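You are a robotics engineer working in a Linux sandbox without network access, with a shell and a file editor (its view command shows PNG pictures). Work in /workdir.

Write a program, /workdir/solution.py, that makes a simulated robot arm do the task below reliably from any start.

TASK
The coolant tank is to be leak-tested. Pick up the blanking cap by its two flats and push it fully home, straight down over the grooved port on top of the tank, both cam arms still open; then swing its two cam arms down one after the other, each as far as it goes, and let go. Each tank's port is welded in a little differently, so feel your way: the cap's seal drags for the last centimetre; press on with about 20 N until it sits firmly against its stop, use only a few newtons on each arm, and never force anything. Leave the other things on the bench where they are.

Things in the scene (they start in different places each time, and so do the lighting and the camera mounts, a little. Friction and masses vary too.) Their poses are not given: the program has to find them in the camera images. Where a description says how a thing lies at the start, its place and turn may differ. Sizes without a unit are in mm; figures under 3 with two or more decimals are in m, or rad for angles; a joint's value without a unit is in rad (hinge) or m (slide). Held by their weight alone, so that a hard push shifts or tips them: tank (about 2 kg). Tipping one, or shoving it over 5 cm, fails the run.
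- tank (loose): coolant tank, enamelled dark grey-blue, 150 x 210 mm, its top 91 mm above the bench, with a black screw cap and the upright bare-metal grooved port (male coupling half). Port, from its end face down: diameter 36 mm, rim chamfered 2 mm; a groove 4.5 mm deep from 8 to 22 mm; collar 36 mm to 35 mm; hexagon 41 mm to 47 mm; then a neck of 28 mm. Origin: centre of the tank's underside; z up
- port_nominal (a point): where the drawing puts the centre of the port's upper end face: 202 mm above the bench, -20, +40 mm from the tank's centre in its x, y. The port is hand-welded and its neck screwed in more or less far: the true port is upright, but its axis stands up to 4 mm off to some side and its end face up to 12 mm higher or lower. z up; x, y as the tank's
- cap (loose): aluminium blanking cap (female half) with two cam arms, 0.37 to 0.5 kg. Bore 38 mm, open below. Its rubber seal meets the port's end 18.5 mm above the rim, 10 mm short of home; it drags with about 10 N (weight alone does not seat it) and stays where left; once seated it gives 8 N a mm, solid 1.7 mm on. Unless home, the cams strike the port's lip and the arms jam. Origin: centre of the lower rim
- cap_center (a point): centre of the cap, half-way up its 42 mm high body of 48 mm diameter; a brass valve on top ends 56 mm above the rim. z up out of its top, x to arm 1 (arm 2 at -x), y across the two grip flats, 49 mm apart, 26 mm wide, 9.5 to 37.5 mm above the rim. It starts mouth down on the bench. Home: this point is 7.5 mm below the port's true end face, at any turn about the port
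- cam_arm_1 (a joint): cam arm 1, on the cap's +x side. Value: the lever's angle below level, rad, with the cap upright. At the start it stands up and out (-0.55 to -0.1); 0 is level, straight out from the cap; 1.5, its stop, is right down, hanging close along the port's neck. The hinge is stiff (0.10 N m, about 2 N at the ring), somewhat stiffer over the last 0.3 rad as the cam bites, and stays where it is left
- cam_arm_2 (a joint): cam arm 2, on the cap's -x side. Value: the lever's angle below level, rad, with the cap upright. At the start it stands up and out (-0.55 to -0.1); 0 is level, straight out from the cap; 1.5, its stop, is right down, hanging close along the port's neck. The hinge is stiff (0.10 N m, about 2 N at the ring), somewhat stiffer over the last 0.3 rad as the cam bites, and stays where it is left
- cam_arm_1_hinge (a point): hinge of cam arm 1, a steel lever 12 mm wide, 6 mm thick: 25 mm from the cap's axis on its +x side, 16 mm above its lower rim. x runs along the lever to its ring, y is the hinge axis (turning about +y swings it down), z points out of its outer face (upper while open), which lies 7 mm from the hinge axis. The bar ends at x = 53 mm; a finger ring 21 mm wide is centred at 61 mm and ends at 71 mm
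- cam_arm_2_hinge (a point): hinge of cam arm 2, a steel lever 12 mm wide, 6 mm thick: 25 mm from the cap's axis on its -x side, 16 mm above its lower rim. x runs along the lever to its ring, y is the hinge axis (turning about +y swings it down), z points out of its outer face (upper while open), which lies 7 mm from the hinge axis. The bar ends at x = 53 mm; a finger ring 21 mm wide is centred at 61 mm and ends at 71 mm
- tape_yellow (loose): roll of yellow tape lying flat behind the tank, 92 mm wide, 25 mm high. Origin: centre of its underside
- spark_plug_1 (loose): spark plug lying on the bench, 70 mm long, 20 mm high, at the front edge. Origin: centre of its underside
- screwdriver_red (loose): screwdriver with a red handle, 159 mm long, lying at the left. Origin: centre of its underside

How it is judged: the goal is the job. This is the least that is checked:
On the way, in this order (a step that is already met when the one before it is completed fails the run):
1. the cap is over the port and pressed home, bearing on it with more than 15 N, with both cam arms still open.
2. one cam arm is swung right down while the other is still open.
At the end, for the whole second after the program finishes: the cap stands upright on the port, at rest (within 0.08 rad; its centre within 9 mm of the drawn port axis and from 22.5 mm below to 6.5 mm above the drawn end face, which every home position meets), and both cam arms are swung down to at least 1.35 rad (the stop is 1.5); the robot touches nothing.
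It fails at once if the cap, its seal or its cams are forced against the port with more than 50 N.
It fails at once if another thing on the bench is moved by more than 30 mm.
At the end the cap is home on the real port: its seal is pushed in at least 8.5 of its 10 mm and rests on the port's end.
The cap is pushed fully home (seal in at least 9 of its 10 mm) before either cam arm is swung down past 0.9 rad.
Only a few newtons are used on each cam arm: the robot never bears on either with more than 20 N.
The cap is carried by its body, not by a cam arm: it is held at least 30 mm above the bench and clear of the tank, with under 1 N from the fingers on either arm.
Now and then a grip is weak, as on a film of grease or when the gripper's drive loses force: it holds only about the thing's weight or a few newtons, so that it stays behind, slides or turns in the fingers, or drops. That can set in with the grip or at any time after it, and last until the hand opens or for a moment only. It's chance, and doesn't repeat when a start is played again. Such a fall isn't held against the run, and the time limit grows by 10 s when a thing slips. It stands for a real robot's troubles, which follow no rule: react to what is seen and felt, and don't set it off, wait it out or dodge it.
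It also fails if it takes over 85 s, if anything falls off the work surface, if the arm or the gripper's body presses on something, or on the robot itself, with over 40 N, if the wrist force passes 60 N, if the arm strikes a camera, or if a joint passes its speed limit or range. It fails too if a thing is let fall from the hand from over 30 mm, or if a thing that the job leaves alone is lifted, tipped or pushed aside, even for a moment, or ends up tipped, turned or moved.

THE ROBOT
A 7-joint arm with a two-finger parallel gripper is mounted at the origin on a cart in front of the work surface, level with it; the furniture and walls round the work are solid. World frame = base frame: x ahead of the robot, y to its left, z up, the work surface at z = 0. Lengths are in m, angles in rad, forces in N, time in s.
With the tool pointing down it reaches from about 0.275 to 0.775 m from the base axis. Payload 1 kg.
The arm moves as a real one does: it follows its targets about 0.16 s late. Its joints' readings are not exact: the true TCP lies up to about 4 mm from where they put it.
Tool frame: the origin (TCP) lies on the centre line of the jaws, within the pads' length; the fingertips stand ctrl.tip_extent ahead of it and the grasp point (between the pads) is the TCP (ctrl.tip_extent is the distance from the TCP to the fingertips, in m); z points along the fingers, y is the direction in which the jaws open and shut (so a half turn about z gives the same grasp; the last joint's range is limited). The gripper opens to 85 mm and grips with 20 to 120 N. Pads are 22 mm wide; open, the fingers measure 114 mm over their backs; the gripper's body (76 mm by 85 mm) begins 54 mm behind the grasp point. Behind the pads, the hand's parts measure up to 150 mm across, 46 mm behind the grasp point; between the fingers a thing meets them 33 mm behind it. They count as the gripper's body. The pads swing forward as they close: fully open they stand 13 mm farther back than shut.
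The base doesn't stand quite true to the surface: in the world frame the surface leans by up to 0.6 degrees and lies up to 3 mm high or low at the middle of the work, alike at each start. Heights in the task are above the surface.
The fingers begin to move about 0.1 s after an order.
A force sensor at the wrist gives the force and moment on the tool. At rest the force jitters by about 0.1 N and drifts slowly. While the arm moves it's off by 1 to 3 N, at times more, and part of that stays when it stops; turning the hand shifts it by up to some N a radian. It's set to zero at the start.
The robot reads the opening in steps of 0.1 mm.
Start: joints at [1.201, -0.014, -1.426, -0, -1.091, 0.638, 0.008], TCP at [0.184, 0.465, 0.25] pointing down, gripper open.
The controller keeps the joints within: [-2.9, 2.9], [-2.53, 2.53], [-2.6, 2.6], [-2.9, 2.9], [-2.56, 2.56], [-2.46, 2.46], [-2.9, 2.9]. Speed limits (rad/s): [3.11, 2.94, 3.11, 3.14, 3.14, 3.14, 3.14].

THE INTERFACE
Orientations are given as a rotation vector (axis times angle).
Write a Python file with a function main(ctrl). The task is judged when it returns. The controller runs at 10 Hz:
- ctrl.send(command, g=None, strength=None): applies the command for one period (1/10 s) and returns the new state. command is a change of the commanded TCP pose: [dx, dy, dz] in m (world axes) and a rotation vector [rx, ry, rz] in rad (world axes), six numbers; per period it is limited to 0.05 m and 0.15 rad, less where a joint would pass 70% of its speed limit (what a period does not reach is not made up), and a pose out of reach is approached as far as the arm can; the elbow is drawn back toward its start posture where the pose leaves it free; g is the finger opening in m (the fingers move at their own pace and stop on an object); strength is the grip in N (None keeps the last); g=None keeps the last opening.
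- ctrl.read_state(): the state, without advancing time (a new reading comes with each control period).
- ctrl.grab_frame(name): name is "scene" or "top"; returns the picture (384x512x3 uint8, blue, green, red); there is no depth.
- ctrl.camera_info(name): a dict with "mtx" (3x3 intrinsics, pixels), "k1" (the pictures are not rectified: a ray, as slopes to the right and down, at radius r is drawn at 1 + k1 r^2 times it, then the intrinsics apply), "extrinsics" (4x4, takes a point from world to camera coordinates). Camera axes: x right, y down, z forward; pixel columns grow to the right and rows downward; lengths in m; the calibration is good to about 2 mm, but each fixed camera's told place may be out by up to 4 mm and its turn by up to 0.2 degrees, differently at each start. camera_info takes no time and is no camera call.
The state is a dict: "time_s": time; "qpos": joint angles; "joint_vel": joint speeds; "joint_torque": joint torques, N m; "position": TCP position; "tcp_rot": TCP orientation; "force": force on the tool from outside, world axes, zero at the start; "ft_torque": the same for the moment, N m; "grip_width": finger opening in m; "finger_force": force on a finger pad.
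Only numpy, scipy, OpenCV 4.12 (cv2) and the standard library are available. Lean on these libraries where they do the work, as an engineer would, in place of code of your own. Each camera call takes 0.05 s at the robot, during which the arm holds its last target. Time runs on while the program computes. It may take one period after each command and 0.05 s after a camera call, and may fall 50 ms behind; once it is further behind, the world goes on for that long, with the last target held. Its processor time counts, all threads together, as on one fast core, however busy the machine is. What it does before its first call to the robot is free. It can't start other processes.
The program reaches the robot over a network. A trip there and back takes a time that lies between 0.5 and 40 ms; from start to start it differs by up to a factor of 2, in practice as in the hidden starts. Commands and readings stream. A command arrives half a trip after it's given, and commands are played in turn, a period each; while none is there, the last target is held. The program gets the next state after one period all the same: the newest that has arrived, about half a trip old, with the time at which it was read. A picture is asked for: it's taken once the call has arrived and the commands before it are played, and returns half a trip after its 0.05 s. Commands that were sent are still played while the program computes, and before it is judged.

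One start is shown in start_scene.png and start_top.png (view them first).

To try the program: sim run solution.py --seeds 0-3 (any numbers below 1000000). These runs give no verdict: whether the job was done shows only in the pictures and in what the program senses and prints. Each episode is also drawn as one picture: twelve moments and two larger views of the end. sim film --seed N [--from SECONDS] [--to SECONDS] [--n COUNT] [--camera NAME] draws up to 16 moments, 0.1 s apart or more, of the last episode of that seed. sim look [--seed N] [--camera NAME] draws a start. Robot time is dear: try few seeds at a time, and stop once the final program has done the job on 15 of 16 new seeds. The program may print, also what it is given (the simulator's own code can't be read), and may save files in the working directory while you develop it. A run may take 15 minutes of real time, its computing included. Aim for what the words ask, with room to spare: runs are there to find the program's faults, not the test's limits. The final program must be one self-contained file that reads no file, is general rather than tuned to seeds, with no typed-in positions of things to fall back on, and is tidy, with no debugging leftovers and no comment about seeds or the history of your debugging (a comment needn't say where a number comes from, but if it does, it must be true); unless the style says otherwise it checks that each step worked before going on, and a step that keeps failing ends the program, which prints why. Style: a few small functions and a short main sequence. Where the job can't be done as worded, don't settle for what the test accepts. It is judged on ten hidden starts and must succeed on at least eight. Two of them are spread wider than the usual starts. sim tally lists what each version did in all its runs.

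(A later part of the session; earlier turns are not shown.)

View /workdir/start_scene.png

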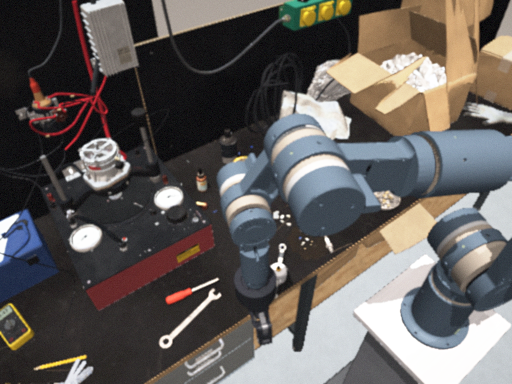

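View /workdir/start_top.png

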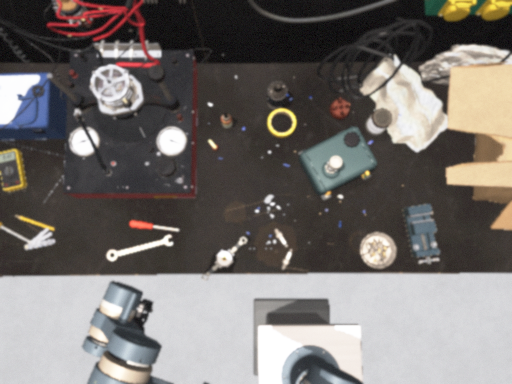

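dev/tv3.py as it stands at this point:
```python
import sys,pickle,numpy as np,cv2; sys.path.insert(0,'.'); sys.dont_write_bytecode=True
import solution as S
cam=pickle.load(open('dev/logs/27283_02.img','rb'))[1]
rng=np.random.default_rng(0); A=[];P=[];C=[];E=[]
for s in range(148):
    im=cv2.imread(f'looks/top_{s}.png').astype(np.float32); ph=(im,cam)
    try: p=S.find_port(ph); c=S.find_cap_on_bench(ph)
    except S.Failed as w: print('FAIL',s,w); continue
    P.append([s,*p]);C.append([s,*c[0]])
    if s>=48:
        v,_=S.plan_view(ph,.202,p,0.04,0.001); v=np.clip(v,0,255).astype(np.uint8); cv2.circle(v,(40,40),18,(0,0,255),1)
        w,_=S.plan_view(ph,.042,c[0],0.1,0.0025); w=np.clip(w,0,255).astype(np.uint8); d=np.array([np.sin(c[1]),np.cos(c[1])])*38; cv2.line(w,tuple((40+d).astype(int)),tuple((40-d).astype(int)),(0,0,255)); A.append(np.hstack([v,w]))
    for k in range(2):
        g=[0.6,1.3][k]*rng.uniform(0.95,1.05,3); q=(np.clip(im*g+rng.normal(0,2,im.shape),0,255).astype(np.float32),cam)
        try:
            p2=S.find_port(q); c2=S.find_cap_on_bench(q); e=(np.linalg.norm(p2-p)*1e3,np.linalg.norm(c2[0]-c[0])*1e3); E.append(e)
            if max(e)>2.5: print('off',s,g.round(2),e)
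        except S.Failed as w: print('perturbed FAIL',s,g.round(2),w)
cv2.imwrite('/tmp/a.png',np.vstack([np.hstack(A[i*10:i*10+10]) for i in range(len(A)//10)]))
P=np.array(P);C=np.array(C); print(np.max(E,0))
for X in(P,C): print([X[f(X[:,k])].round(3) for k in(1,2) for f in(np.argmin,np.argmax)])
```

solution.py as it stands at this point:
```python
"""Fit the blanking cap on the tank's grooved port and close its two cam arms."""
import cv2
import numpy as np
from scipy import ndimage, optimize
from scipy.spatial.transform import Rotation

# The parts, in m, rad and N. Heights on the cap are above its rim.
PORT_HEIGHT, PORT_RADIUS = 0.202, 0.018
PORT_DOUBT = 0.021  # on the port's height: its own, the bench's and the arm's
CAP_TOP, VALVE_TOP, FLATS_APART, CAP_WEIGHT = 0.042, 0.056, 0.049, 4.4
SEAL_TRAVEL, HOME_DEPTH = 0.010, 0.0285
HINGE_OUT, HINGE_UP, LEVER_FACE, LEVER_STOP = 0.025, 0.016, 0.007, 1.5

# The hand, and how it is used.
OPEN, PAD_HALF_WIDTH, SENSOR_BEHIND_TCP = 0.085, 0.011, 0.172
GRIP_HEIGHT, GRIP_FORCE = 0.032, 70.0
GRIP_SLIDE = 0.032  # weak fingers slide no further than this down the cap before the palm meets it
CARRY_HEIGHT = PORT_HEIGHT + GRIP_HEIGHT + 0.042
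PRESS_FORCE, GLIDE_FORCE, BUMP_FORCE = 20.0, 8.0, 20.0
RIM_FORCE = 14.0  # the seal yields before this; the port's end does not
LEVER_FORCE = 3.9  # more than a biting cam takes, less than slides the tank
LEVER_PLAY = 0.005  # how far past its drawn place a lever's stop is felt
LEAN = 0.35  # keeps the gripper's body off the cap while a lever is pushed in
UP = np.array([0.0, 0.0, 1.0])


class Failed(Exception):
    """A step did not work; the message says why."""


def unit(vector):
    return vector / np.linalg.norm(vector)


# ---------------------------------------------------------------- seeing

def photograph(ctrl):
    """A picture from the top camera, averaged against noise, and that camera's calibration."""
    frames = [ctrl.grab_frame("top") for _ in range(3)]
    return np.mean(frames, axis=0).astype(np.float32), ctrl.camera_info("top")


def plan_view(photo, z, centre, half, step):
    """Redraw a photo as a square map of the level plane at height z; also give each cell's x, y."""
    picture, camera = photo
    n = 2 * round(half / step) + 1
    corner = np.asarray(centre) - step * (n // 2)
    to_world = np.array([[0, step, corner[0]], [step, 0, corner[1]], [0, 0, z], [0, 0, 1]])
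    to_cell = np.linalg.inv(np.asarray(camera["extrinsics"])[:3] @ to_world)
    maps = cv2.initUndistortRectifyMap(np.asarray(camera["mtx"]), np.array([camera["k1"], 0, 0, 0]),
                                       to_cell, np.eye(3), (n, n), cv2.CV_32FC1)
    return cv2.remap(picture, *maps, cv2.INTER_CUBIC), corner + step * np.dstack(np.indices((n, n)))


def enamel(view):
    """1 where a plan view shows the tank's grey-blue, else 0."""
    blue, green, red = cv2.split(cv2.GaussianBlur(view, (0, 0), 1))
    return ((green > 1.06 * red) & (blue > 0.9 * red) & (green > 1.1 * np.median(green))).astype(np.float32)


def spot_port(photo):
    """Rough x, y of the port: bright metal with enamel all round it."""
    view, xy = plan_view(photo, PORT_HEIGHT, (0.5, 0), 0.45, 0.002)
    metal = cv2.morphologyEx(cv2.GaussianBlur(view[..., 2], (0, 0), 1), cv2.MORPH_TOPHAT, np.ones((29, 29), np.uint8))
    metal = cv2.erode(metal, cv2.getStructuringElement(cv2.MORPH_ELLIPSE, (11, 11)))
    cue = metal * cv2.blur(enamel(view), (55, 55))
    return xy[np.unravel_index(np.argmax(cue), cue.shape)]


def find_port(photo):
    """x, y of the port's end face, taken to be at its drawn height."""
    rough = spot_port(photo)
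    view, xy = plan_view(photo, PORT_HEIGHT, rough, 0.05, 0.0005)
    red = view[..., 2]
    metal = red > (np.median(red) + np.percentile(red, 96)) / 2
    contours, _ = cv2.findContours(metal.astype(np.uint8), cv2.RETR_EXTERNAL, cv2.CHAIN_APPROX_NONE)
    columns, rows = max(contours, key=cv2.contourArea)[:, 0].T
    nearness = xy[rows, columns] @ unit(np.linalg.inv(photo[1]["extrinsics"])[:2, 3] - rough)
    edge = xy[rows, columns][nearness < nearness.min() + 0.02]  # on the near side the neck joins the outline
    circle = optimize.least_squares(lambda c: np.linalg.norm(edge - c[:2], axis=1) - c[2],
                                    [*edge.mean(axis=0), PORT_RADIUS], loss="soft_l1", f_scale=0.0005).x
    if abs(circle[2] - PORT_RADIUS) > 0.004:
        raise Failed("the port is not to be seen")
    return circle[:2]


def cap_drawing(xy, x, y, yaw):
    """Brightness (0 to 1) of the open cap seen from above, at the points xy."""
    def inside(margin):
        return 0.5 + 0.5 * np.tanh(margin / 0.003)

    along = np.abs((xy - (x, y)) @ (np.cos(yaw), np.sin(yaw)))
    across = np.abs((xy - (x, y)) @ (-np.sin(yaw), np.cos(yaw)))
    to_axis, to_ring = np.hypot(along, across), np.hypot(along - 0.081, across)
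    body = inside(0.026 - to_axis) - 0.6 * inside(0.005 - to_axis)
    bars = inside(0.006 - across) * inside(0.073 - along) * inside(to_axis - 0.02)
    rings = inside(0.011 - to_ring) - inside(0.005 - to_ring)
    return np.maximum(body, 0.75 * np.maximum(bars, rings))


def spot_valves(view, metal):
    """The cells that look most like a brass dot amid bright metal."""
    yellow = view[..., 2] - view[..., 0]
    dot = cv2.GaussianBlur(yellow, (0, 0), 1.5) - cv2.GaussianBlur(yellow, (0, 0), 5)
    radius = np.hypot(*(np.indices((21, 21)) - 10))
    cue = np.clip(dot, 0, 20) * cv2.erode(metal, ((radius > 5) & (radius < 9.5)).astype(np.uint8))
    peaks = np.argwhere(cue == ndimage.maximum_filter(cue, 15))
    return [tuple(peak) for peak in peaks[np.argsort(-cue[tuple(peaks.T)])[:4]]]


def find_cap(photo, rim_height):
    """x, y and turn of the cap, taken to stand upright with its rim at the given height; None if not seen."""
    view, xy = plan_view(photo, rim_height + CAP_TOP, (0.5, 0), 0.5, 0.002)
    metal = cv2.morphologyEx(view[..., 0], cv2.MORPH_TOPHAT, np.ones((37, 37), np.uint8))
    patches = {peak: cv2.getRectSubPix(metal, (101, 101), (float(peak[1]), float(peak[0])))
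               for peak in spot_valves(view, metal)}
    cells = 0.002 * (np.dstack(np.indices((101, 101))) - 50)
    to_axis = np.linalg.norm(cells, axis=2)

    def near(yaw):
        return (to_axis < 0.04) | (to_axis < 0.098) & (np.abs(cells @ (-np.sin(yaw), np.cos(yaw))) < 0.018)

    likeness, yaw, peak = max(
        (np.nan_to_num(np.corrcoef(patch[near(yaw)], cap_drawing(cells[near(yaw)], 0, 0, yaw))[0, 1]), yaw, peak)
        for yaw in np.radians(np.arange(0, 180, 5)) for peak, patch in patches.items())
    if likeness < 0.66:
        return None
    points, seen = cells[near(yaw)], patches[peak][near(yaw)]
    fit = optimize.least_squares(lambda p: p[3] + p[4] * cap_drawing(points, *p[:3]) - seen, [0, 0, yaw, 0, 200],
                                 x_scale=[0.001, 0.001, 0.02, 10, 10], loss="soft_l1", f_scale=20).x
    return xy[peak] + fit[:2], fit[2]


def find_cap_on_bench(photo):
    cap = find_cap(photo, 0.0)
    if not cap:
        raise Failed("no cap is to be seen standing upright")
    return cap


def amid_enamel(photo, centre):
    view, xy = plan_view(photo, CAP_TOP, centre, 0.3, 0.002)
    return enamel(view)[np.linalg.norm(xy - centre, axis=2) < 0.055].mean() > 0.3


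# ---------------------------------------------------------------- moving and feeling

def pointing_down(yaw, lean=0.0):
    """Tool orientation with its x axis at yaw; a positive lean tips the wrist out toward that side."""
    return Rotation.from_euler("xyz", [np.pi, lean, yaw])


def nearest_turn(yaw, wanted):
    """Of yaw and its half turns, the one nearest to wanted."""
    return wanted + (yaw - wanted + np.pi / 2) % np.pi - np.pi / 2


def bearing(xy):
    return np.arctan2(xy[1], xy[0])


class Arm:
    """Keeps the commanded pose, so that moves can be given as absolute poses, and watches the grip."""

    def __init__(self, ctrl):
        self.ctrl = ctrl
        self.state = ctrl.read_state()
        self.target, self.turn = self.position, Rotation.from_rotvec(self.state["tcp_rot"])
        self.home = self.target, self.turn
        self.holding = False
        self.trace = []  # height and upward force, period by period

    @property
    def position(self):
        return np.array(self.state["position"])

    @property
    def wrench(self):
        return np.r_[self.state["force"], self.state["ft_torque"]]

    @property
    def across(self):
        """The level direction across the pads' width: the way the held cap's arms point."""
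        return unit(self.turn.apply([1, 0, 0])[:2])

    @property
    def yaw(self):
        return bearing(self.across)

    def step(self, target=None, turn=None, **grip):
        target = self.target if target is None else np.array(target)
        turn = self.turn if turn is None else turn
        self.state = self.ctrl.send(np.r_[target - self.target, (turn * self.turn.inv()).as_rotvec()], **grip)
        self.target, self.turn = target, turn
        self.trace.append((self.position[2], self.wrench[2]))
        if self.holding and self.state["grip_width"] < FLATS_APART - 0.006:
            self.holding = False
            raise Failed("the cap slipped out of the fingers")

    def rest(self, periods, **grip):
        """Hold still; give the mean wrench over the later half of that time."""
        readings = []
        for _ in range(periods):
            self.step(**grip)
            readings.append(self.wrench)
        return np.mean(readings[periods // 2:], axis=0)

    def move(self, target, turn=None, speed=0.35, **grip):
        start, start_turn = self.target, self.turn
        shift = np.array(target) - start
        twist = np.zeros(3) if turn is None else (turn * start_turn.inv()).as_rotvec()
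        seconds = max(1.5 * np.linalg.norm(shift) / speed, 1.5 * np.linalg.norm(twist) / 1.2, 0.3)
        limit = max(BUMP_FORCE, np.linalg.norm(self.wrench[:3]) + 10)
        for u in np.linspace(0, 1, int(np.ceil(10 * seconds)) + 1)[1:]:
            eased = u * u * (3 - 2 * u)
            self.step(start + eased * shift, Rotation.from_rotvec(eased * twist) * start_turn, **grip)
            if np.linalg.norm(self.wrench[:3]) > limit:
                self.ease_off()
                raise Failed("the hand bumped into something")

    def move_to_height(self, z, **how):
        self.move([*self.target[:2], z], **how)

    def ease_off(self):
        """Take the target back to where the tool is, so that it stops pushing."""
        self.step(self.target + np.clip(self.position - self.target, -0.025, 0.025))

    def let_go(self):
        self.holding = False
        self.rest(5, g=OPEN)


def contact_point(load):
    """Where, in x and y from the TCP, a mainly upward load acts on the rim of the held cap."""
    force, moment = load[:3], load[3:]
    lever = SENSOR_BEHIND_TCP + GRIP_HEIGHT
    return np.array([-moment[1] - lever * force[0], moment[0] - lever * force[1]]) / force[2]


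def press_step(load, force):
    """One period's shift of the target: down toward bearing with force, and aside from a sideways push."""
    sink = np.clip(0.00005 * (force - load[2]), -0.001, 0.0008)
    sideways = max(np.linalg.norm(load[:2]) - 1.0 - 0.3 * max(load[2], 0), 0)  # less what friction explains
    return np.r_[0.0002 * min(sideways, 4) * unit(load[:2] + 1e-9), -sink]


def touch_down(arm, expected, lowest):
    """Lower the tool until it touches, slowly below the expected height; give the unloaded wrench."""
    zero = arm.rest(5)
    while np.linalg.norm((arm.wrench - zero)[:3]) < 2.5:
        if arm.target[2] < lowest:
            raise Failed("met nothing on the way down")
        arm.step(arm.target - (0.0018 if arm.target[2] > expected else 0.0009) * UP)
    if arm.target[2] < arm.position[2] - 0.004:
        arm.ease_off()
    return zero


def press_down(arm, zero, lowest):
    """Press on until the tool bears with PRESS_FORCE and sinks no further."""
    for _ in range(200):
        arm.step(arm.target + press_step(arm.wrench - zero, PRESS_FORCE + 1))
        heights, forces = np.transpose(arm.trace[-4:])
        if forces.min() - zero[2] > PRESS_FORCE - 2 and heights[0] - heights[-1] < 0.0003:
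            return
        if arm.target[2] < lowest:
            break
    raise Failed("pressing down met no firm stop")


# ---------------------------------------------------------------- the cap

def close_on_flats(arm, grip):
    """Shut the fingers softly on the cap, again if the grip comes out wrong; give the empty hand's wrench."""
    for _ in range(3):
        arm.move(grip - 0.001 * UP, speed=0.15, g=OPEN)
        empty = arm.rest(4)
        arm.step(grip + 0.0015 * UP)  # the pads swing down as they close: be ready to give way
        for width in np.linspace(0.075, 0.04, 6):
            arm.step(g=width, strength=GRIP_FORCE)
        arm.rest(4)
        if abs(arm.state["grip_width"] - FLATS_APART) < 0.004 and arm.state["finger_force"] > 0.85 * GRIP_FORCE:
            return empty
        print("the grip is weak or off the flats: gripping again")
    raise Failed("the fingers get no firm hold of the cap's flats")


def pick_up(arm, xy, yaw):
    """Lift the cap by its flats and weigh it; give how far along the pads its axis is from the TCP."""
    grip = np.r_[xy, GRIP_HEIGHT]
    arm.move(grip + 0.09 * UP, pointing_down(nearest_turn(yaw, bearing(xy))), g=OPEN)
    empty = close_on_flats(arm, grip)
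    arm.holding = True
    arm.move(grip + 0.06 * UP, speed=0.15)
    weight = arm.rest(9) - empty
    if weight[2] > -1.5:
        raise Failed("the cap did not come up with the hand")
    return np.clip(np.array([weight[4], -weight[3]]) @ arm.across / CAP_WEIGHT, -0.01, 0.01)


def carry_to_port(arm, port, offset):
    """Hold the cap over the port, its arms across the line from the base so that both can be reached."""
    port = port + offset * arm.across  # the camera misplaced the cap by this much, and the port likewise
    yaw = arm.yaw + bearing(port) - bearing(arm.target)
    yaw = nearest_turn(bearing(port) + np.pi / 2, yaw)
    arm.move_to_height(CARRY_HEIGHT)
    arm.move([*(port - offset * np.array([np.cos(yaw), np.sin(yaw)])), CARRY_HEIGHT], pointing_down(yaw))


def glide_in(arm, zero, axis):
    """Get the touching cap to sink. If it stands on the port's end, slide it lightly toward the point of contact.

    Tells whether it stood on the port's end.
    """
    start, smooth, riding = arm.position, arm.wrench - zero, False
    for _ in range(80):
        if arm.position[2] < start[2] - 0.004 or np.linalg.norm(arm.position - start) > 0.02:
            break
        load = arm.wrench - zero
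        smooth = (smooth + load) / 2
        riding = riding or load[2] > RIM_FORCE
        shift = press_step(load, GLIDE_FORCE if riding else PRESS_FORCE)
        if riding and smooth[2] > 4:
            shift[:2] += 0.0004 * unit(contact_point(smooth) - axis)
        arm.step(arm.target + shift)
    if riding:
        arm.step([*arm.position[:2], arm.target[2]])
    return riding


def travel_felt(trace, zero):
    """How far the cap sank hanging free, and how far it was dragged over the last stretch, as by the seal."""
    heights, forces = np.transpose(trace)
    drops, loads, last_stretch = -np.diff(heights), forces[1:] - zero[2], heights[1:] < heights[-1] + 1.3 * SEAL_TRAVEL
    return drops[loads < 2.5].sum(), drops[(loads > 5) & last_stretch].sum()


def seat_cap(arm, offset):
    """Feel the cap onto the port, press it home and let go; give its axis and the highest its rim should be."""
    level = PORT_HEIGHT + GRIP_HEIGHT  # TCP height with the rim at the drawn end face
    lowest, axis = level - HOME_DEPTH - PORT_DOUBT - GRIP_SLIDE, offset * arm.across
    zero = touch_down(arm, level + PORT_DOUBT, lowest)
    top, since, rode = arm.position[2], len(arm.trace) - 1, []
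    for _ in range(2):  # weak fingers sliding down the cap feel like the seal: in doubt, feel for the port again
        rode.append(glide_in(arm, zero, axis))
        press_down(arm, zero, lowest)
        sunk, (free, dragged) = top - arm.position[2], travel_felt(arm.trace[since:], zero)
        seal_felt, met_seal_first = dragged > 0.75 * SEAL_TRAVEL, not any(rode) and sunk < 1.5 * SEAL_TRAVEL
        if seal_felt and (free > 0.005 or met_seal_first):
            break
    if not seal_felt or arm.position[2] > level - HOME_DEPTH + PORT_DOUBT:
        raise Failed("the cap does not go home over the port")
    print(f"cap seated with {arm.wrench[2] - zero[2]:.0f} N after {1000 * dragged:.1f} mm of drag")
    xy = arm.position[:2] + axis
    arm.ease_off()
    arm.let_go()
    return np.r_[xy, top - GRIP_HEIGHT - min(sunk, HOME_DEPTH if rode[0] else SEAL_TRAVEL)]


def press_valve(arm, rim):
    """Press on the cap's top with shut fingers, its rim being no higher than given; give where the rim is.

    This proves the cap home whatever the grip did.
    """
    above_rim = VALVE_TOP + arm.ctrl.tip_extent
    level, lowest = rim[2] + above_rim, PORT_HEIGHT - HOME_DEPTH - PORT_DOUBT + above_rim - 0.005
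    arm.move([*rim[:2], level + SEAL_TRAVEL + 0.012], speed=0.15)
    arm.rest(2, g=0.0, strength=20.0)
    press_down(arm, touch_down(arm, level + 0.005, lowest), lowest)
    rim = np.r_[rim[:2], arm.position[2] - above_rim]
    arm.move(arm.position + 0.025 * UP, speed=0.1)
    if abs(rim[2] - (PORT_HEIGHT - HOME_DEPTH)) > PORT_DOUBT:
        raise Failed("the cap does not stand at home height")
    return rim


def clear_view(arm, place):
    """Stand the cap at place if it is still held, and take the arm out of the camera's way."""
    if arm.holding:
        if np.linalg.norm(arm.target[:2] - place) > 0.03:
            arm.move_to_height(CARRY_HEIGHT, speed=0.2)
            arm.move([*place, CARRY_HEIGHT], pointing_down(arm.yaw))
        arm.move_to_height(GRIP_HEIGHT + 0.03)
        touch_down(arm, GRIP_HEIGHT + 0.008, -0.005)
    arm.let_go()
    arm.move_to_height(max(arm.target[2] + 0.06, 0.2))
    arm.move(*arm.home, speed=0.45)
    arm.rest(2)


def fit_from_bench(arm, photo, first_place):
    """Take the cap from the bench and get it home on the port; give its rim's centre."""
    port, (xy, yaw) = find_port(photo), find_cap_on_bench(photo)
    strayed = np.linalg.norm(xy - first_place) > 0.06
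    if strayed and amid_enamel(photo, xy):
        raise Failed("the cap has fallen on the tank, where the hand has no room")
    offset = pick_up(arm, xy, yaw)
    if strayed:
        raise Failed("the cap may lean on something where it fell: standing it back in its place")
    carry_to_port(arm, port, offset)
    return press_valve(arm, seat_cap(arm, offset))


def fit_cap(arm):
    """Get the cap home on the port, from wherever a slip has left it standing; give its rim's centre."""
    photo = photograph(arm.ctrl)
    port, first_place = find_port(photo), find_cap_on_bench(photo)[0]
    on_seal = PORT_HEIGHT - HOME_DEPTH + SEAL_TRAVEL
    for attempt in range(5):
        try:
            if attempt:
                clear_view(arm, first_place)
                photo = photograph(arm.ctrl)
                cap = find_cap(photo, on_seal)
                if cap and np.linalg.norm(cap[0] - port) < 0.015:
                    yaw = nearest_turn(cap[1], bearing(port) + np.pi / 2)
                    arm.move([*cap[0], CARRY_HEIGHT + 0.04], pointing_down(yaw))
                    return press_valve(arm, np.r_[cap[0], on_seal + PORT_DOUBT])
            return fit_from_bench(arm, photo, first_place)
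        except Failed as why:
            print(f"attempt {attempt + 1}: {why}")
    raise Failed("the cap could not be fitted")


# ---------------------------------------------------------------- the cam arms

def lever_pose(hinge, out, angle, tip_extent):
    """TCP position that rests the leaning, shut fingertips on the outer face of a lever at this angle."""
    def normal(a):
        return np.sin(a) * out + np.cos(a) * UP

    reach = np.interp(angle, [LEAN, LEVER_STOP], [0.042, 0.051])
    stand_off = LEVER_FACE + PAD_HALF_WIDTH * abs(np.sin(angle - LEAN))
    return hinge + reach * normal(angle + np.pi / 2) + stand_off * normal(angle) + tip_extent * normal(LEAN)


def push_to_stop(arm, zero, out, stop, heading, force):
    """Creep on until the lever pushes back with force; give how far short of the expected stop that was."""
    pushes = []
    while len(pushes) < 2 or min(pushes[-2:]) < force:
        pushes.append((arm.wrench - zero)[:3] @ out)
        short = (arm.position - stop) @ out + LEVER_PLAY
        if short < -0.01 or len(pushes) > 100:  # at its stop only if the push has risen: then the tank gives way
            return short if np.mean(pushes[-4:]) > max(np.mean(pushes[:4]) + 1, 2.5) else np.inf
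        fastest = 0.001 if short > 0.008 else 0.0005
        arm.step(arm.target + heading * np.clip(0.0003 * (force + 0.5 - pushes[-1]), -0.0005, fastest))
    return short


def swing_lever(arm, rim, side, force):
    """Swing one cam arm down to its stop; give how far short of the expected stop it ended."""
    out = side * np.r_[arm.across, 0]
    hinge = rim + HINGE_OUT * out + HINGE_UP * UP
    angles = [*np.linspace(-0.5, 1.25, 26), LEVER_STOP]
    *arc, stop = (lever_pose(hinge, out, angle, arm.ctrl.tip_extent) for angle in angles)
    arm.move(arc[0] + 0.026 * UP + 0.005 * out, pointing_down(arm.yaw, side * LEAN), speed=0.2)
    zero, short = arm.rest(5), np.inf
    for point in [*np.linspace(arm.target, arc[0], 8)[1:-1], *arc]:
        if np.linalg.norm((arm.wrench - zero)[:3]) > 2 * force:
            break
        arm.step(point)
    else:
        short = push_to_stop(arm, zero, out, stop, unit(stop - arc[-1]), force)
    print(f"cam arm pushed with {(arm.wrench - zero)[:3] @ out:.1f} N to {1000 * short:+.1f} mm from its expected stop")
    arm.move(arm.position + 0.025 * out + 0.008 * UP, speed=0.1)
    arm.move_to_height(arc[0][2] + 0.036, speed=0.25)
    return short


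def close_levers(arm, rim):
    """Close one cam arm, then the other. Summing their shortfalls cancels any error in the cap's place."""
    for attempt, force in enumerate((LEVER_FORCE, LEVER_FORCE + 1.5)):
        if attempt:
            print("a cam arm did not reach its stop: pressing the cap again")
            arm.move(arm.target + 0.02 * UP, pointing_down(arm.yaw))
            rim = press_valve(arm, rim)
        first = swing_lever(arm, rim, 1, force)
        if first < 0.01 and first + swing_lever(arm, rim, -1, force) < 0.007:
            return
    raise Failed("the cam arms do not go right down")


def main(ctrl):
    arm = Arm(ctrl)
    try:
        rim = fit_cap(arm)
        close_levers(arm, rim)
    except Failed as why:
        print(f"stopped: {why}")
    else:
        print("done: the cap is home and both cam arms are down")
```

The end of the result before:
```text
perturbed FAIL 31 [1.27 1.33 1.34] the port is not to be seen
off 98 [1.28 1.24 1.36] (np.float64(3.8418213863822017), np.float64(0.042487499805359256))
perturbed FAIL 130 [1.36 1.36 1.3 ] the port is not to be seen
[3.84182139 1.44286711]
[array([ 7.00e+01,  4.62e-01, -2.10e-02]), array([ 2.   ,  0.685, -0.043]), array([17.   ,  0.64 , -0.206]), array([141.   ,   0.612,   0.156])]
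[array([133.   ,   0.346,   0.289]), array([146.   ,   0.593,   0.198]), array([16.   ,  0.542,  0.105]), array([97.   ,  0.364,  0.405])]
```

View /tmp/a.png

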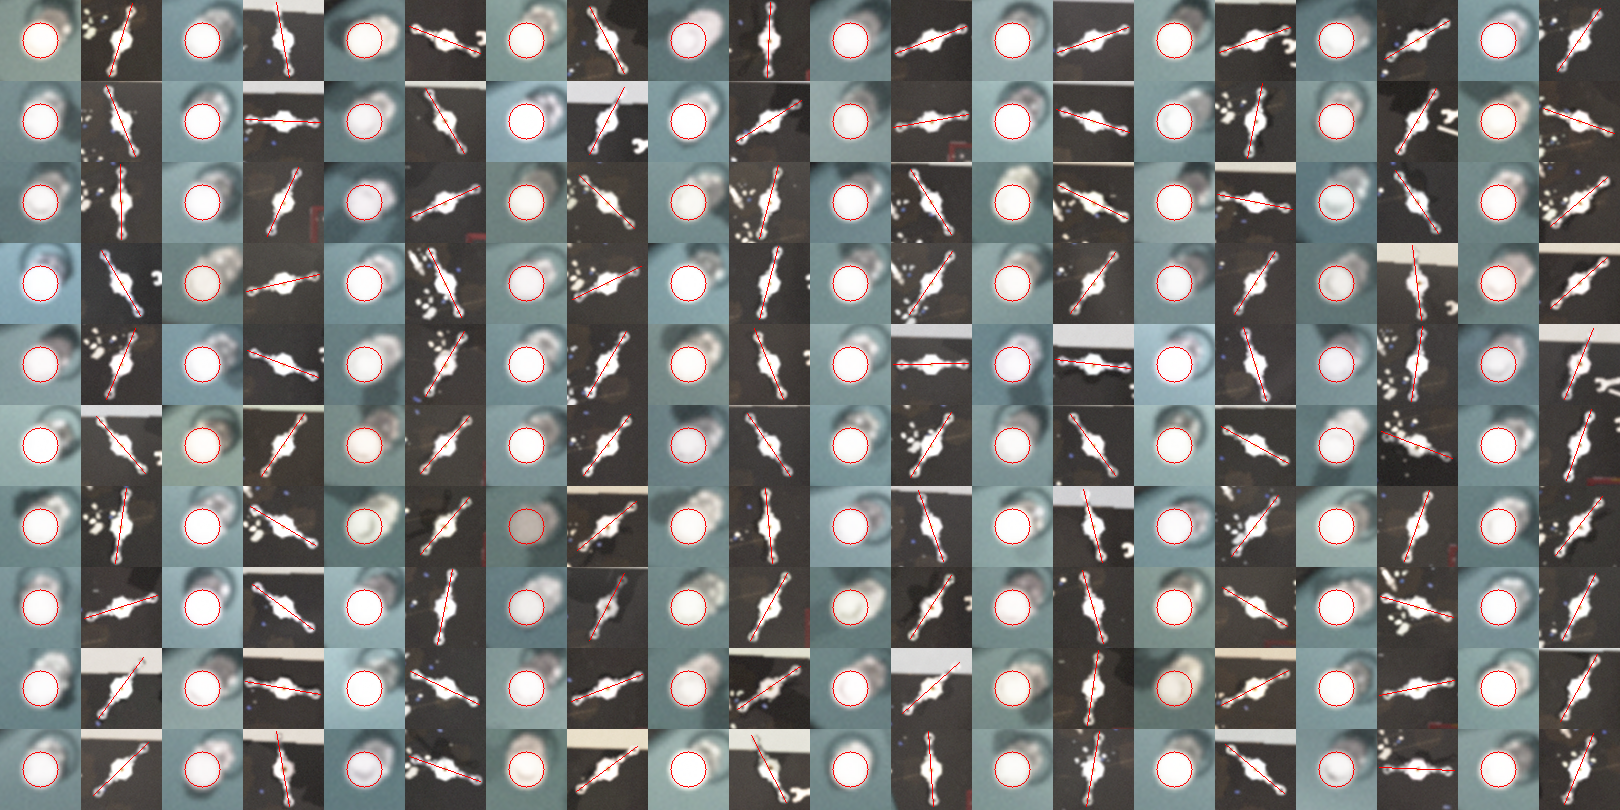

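```bash
cd /workdir; python3 - <<'E'
s=open('solution.py').read()
def rep(a,b):
    global s
    assert s.count(a)==1,(a,s.count(a)); s=s.replace(a,b)
def swap(a,b,new):
    global s
    i=s.index(a); j=s.index(b) if b else len(s); s=s[:i]+new+s[j:]
swap('def spot_port','def cap_drawing','''def best_cells(cue, apart):
    """The four highest peaks of a map, best first."""
    peaks = np.argwhere(cue == ndimage.maximum_filter(cue, apart))
    return [tuple(peak) for peak in peaks[np.argsort(-cue[tuple(peaks.T)])[:4]]]


def spot_ports(photo):
    """Rough x, y of what looks most like the port: bright metal with enamel all round it."""
    view, xy = plan_view(photo, PORT_HEIGHT, (0.5, 0), 0.45, 0.002)
    metal = cv2.morphologyEx(cv2.GaussianBlur(view[..., 2], (0, 0), 1), cv2.MORPH_TOPHAT, np.ones((29, 29), np.uint8))
    metal = cv2.erode(metal, cv2.getStructuringElement(cv2.MORPH_ELLIPSE, (11, 11)))
    return [xy[cell] for cell in best_cells(metal * cv2.blur(enamel(view), (55, 55)), 41)]


def find_port(photo):
    """x, y of the port's end face, taken to be at its drawn height."""
    for rough in spot_ports(photo):
        view, xy = plan_view(photo, PORT_HEIGHT, rough, 0.05, 0.0005)
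        red = view[..., 2]
        metal = red >= (np.median(red) + np.percentile(red, 96)) / 2
        contours, _ = cv2.findContours(metal.astype(np.uint8), cv2.RETR_EXTERNAL, cv2.CHAIN_APPROX_NONE)
        columns, rows = max(contours, key=cv2.contourArea)[:, 0].T
        nearness = xy[rows, columns] @ unit(np.linalg.inv(photo[1]["extrinsics"])[:2, 3] - rough)
        edge = xy[rows, columns][nearness < nearness.min() + 0.02]  # on the near side the neck joins the outline
        circle = optimize.least_squares(lambda c: np.linalg.norm(edge - c[:2], axis=1) - c[2],
                                        [*edge.mean(axis=0), PORT_RADIUS], loss="soft_l1", f_scale=0.0005)
        if abs(circle.x[2] - PORT_RADIUS) < 0.004 and np.median(np.abs(circle.fun)) < 0.001:
            return circle.x[:2]
    raise Failed("the port is not to be seen")


''')
rep('''    cue = np.clip(dot, 0, 20) * cv2.erode(metal, ((radius > 5) & (radius < 9.5)).astype(np.uint8))
    peaks = np.argwhere(cue == ndimage.maximum_filter(cue, 15))
    return [tuple(peak) for peak in peaks[np.argsort(-cue[tuple(peaks.T)])[:4]]]
''','''    return best_cells(np.clip(dot, 0, 20) * cv2.erode(metal, ((radius > 5) & (radius < 9.5)).astype(np.uint8)), 15)
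''')
rep('''def amid_enamel(photo, centre):
''','''def amid_enamel(photo, centre):
    """Whether what is seen at centre has the tank's top round it."""
''')
rep('''def bearing(xy):
''','''def bearing(xy):
    """Angle of a level vector from the x axis."""
''')
rep("This proves the cap home whatever the grip did.","This finishes the push, and measures the cap's height, whatever the grip did.")
open('solution.py','w').write(s)
E
python3 dev/tv3.py; sim run solution.py --seeds 141,111,70,97,146,16
```

```text
perturbed FAIL 31 [1.27 1.33 1.34] the port is not to be seen
off 98 [1.28 1.24 1.36] (np.float64(3.8418213863822017), np.float64(0.042487499805359256))
perturbed FAIL 130 [1.36 1.36 1.3 ] the port is not to be seen
[3.84182139 1.44286711]
[array([ 7.00e+01,  4.62e-01, -2.10e-02]), array([ 2.   ,  0.685, -0.043]), array([17.   ,  0.64 , -0.206]), array([141.   ,   0.612,   0.156])]
[array([133.   ,   0.346,   0.289]), array([146.   ,   0.593,   0.198]), array([16.   ,  0.542,  0.105]), array([97.   ,  0.364,  0.405])]
seed 141: ran (44.88 s, 0.18 s of it while the program computed)
  peaks (forces smoothed over 0.04 s; joint_speed as a share of its limit): {'wrist_N': 21.13, 'joint_speed': 0.49}
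  printed:
    cap seated with 21 N after 10.6 mm of drag
    cam arm pushed with 4.5 N to +0.7 mm from its expected stop
    cam arm pushed with 5.0 N to -0.1 mm from its expected stop
    done: the cap is home and both cam arms are down
seed 111: ran (41.98 s, 0.19 s of it while the program computed)
  peaks (forces smoothed over 0.04 s; joint_speed as a share of its limit): {'wrist_N': 25.6, 'joint_speed': 0.38}
  printed:
    cap seated with 24 N after 10.2 mm of drag
    cam arm pushed with 4.7 N to +0.7 mm from its expected stop
    cam arm pushed with 5.4 N to +0.9 mm from its expected stop
    done: the cap is home and both cam arms are down
seed 70: ran (42.17 s, 0.18 s of it while the program computed)
  peaks (forces smoothed over 0.04 s; joint_speed as a share of its limit): {'wrist_N': 25.5, 'joint_speed': 0.42}
  printed:
    cap seated with 24 N after 10.1 mm of drag
    cam arm pushed with 5.0 N to +0.5 mm from its expected stop
    cam arm pushed with 5.2 N to -0.6 mm from its expected stop
    done: the cap is home and both cam arms are down
seed 97: ran (47.48 s, 0.18 s of it while the program computed)
  peaks (forces smoothed over 0.04 s; joint_speed as a share of its limit): {'wrist_N': 24.02, 'joint_speed': 0.31}
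  printed:
    the grip is weak or off the flats: gripping again
    cap seated with 19 N after 11.5 mm of drag
    cam arm pushed with 4.1 N to +0.4 mm from its expected stop
    cam arm pushed with 5.6 N to +0.8 mm from its expected stop
    done: the cap is home and both cam arms are down
seed 146: ran (39.78 s, 0.19 s of it while the program computed)
  peaks (forces smoothed over 0.04 s; joint_speed as a share of its limit): {'wrist_N': 20.5, 'joint_speed': 0.31}
  printed:
    cap seated with 22 N after 10.1 mm of drag
    cam arm pushed with 3.8 N to +2.0 mm from its expected stop
    cam arm pushed with 6.1 N to -1.4 mm from its expected stop
    done: the cap is home and both cam arms are down
seed 16: ran (45.79 s, 0.18 s of it while the program computed)
  peaks (forces smoothed over 0.04 s; joint_speed as a share of its limit): {'wrist_N': 20.66, 'joint_speed': 0.3}
  printed:
    the grip is weak or off the flats: gripping again
    cap seated with 23 N after 10.7 mm of drag
    cam arm pushed with 5.2 N to -3.0 mm from its expected stop
    cam arm pushed with 5.9 N to +2.1 mm from its expected stop
    done: the cap is home and both cam arms are down
seed 16 drawn, picture: /workdir/pics/film_30_16.png
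seed 70 drawn, picture: /workdir/pics/film_30_70.png
seed 97 drawn, picture: /workdir/pics/film_30_97.png
seed 111 drawn, picture: /workdir/pics/film_30_111.png
seed 141 drawn, picture: /workdir/pics/film_30_141.png
seed 146 drawn, picture: /workdir/pics/film_30_146.png
6 run
```

```bash
cd /workdir; sim run solution.py --seeds 5000-5009 | grep -v printed: | sed 's/(forces smoothed.*limit)//'; cat > dev/ends.py <<'E'
import cv2,numpy as np,glob,os,sys
seeds=sys.argv[1:]; T=[]
for s in seeds:
    a=cv2.imread(max(glob.glob(f'pics/film_*_{s}.png'),key=os.path.getmtime))
    t=np.hstack([a[790:1000,240:480],a[790:1000,810:1050]]); t=(255*(t/255.)**0.6).astype(np.uint8)
    cv2.putText(t,s,(4,16),0,0.55,(0,255,255),2); T.append(t)
while len(T)%4: T.append(T[0]*0)
cv2.imwrite('/tmp/a.png',np.vstack([np.hstack(T[i:i+4]) for i in range(0,len(T),4)]))
E
python3 dev/ends.py 141 111 70 97 146 16 $(seq 5000 5009)
```

View /tmp/a.png

```text
seed 5000: ran (44.28 s, 0.18 s of it while the program computed)
  peaks : {'wrist_N': 20.66, 'joint_speed': 0.3}
    cap seated with 21 N after 11.9 mm of drag
    cam arm pushed with 4.9 N to -4.7 mm from its expected stop
    cam arm pushed with 5.5 N to +4.4 mm from its expected stop
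    done: the cap is home and both cam arms are down
seed 5001: ran (44.66 s, 0.17 s of it while the program computed)
  peaks : {'wrist_N': 24.11, 'joint_speed': 0.31}
    cap seated with 22 N after 10.2 mm of drag
    cam arm pushed with 5.2 N to +1.7 mm from its expected stop
    cam arm pushed with 5.2 N to -1.9 mm from its expected stop
    done: the cap is home and both cam arms are down
seed 5002: ran (44.48 s, 0.19 s of it while the program computed)
  peaks : {'wrist_N': 20.94, 'joint_speed': 0.3}
    cap seated with 22 N after 10.3 mm of drag
    cam arm pushed with 5.4 N to +2.4 mm from its expected stop
    cam arm pushed with 6.0 N to -1.1 mm from its expected stop
    done: the cap is home and both cam arms are down
seed 5003: ran (47.89 s, 0.19 s of it while the program computed)
  peaks : {'wrist_N': 25.25, 'joint_speed': 0.31}
    cap seated with 21 N after 10.7 mm of drag
    cam arm pushed with 4.2 N to +1.8 mm from its expected stop
    cam arm pushed with 5.9 N to -0.7 mm from its expected stop
    done: the cap is home and both cam arms are down
seed 5004: ran (42.98 s, 0.18 s of it while the program computed)
  peaks : {'wrist_N': 24.57, 'joint_speed': 0.3}
    cap seated with 22 N after 11.0 mm of drag
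    cam arm pushed with 4.1 N to +1.0 mm from its expected stop
    cam arm pushed with 5.5 N to -0.2 mm from its expected stop
    done: the cap is home and both cam arms are down
seed 5005: ran (42.29 s, 0.2 s of it while the program computed)
  peaks : {'wrist_N': 20.77, 'joint_speed': 0.38}
    cap seated with 21 N after 10.6 mm of drag
    cam arm pushed with 4.8 N to +1.5 mm from its expected stop
    cam arm pushed with 5.6 N to -0.7 mm from its expected stop
    done: the cap is home and both cam arms are down
seed 5006: ran (43.81 s, 0.2 s of it while the program computed)
  peaks : {'wrist_N': 24.97, 'joint_speed': 0.33}
    cap seated with 23 N after 10.5 mm of drag
    cam arm pushed with 5.0 N to -0.2 mm from its expected stop
    cam arm pushed with 5.5 N to -0.1 mm from its expected stop
    done: the cap is home and both cam arms are down
seed 5007: ran (42.98 s, 0.19 s of it while the program computed)
  peaks : {'wrist_N': 20.64, 'joint_speed': 0.3}
    cap seated with 22 N after 10.6 mm of drag
    cam arm pushed with 5.2 N to +2.2 mm from its expected stop
    cam arm pushed with 5.5 N to -1.1 mm from its expected stop
    done: the cap is home and both cam arms are down
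seed 5008: ran (44.38 s, 0.17 s of it while the program computed)
  peaks : {'wrist_N': 24.88, 'joint_speed': 0.42}
    cap seated with 23 N after 11.0 mm of drag
    cam arm pushed with 3.8 N to +1.1 mm from its expected stop
    cam arm pushed with 5.6 N to -0.3 mm from its expected stop
    done: the cap is home and both cam arms are down
seed 5009: ran (44.98 s, 0.18 s of it while the program computed)
  peaks : {'wrist_N': 24.65, 'joint_speed': 0.32}
    cap seated with 23 N after 10.5 mm of drag
    cam arm pushed with 4.6 N to -2.5 mm from its expected stop
    cam arm pushed with 5.2 N to +2.3 mm from its expected stop
    done: the cap is home and both cam arms are down
seed 5000 drawn, picture: /workdir/pics/film_40_5000.png
seed 5001 drawn, picture: /workdir/pics/film_40_5001.png
seed 5002 drawn, picture: /workdir/pics/film_40_5002.png
seed 5003 drawn, picture: /workdir/pics/film_40_5003.png
seed 5004 drawn, picture: /workdir/pics/film_40_5004.png
seed 5005 drawn, picture: /workdir/pics/film_40_5005.png
seed 5006 drawn, picture: /workdir/pics/film_40_5006.png
seed 5007 drawn, picture: /workdir/pics/film_40_5007.png
seed 5008 drawn, picture: /workdir/pics/film_40_5008.png
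seed 5009 drawn, picture: /workdir/pics/film_40_5009.png
10 run
```

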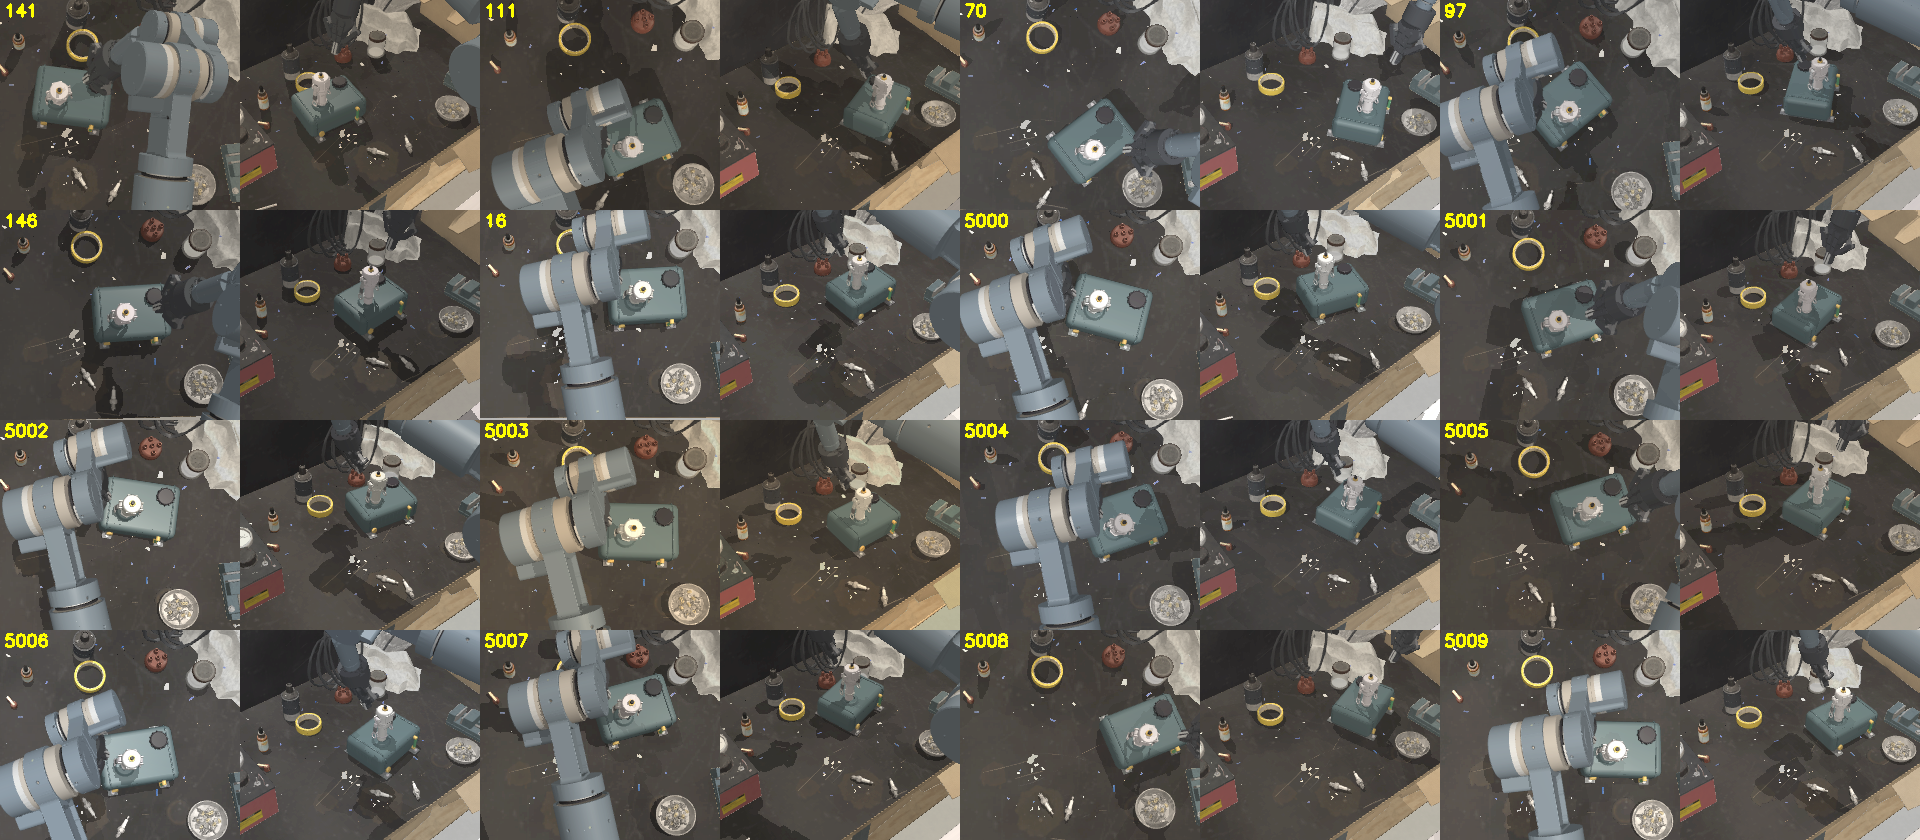

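```bash
cd /workdir; for s in 16 97 141 70 5003 5008; do f=$(sim film --seed $s --from 0 --to 90 --n 2 --camera top | sed 's/picture: //'); cp $f /tmp/f_$s.png; done; python3 -c "
import cv2,numpy as np
T=[]
for s in (16,97,141,70,5003,5008):
    a=cv2.imread(f'/tmp/f_{s}.png',0); print(a.shape); w=a.shape[0]*4//3
    p,q=a[:,:w],a[:,w:2*w]; o=np.dstack([q,q,p]); T.append(cv2.resize((255*(o/255.)**0.6).astype(np.uint8),(640,480),interpolation=cv2.INTER_CUBIC))
cv2.imwrite('/tmp/a.png',np.vstack([np.hstack(T[:3]),np.hstack(T[3:])]))
"; sim tally | tail -30; grep -n -i "seed\|open(" solution.py; rm -rf __pycache__; wc -l solution.py
```

View /tmp/a.png

```text
(450, 1200)
(450, 1200)
(450, 1200)
(450, 1200)
(450, 1200)
(450, 1200)
version 1, dev/probe.py: 1 runs, on seeds 0; peak wrist force 0 N, highest fall 0 mm, largest shift of a thing to be left alone 2 mm
version 2, dev/probe.py: 1 runs, on seeds 3; peak wrist force 43 N, highest fall 0 mm, largest shift of a thing to be left alone 2 mm
version 3, dev/wrap.py: 7 runs, on seeds 2-3,8,17; peak wrist force 36 N, highest fall 0 mm, largest shift of a thing to be left alone 2 mm
version 4, dev/wrap.py: 6 runs, on seeds 1,4,8,19,25,37; peak wrist force 25 N, highest fall 0 mm, largest shift of a thing to be left alone 2 mm
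version 5, dev/slip_hover.py: 1 runs, on seeds 19; peak wrist force 21 N, highest fall 0 mm, largest shift of a thing to be left alone 2 mm
version 6, dev/slip_glide.py: 1 runs, on seeds 25; peak wrist force 22 N, highest fall 0 mm, largest shift of a thing to be left alone 2 mm
version 7, dev/slip_tank.py: 1 runs, on seeds 8; peak wrist force 26 N, highest fall 0 mm, largest shift of a thing to be left alone 2 mm
version 8, dev/slip_hover.py: 2 runs, on seeds 4,19; peak wrist force 60 N, highest fall 72 mm, largest shift of a thing to be left alone 2 mm
version 9, dev/drop_bench.py: 2 runs, on seeds 37; peak wrist force 22 N, highest fall 174 mm, largest shift of a thing to be left alone 2 mm
version 10, dev/drop_tank.py: 1 runs, on seeds 8; peak wrist force 13 N, highest fall 93 mm, largest shift of a thing to be left alone 90 mm
version 11, dev/drop_hover.py: 1 runs, on seeds 25; peak wrist force 21 N, highest fall 3 mm, largest shift of a thing to be left alone 2 mm
version 12, solution.py as it stands: 16 runs, on seeds 16,70,97,111,141,146,5000-5009; peak wrist force 26 N, highest fall 0 mm, largest shift of a thing to be left alone 2 mm
496 solution.py
```

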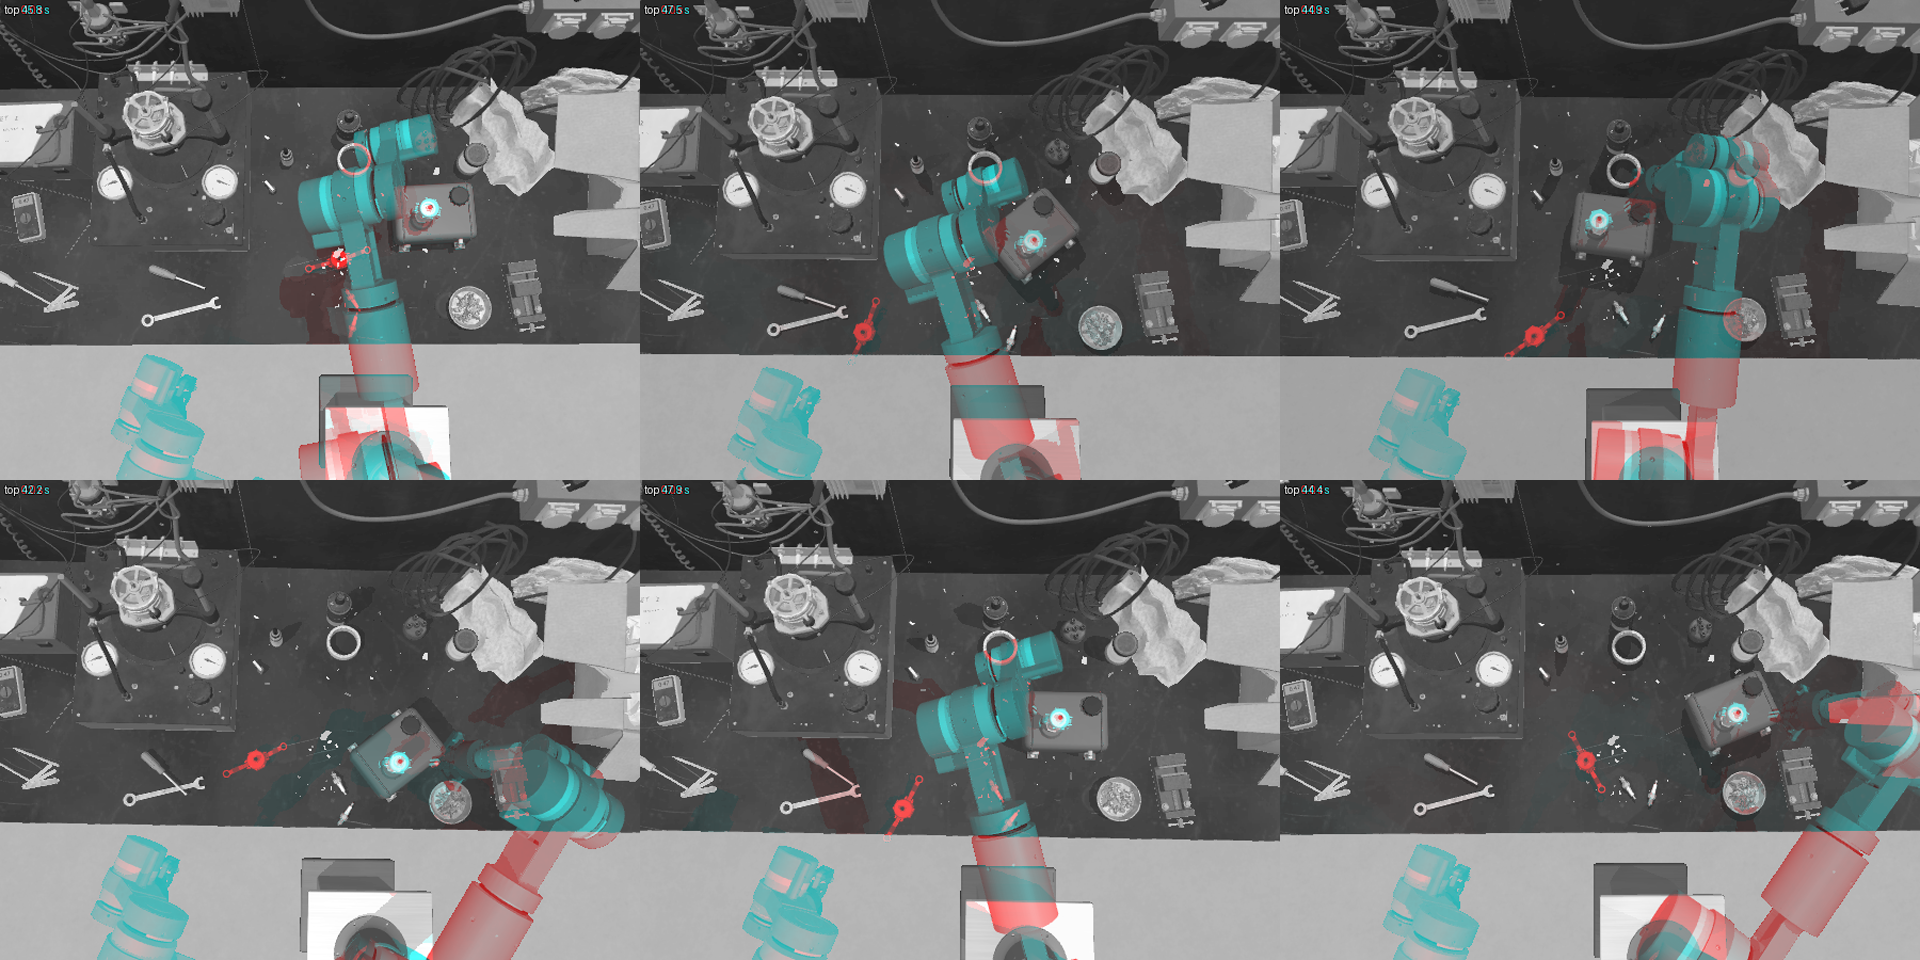

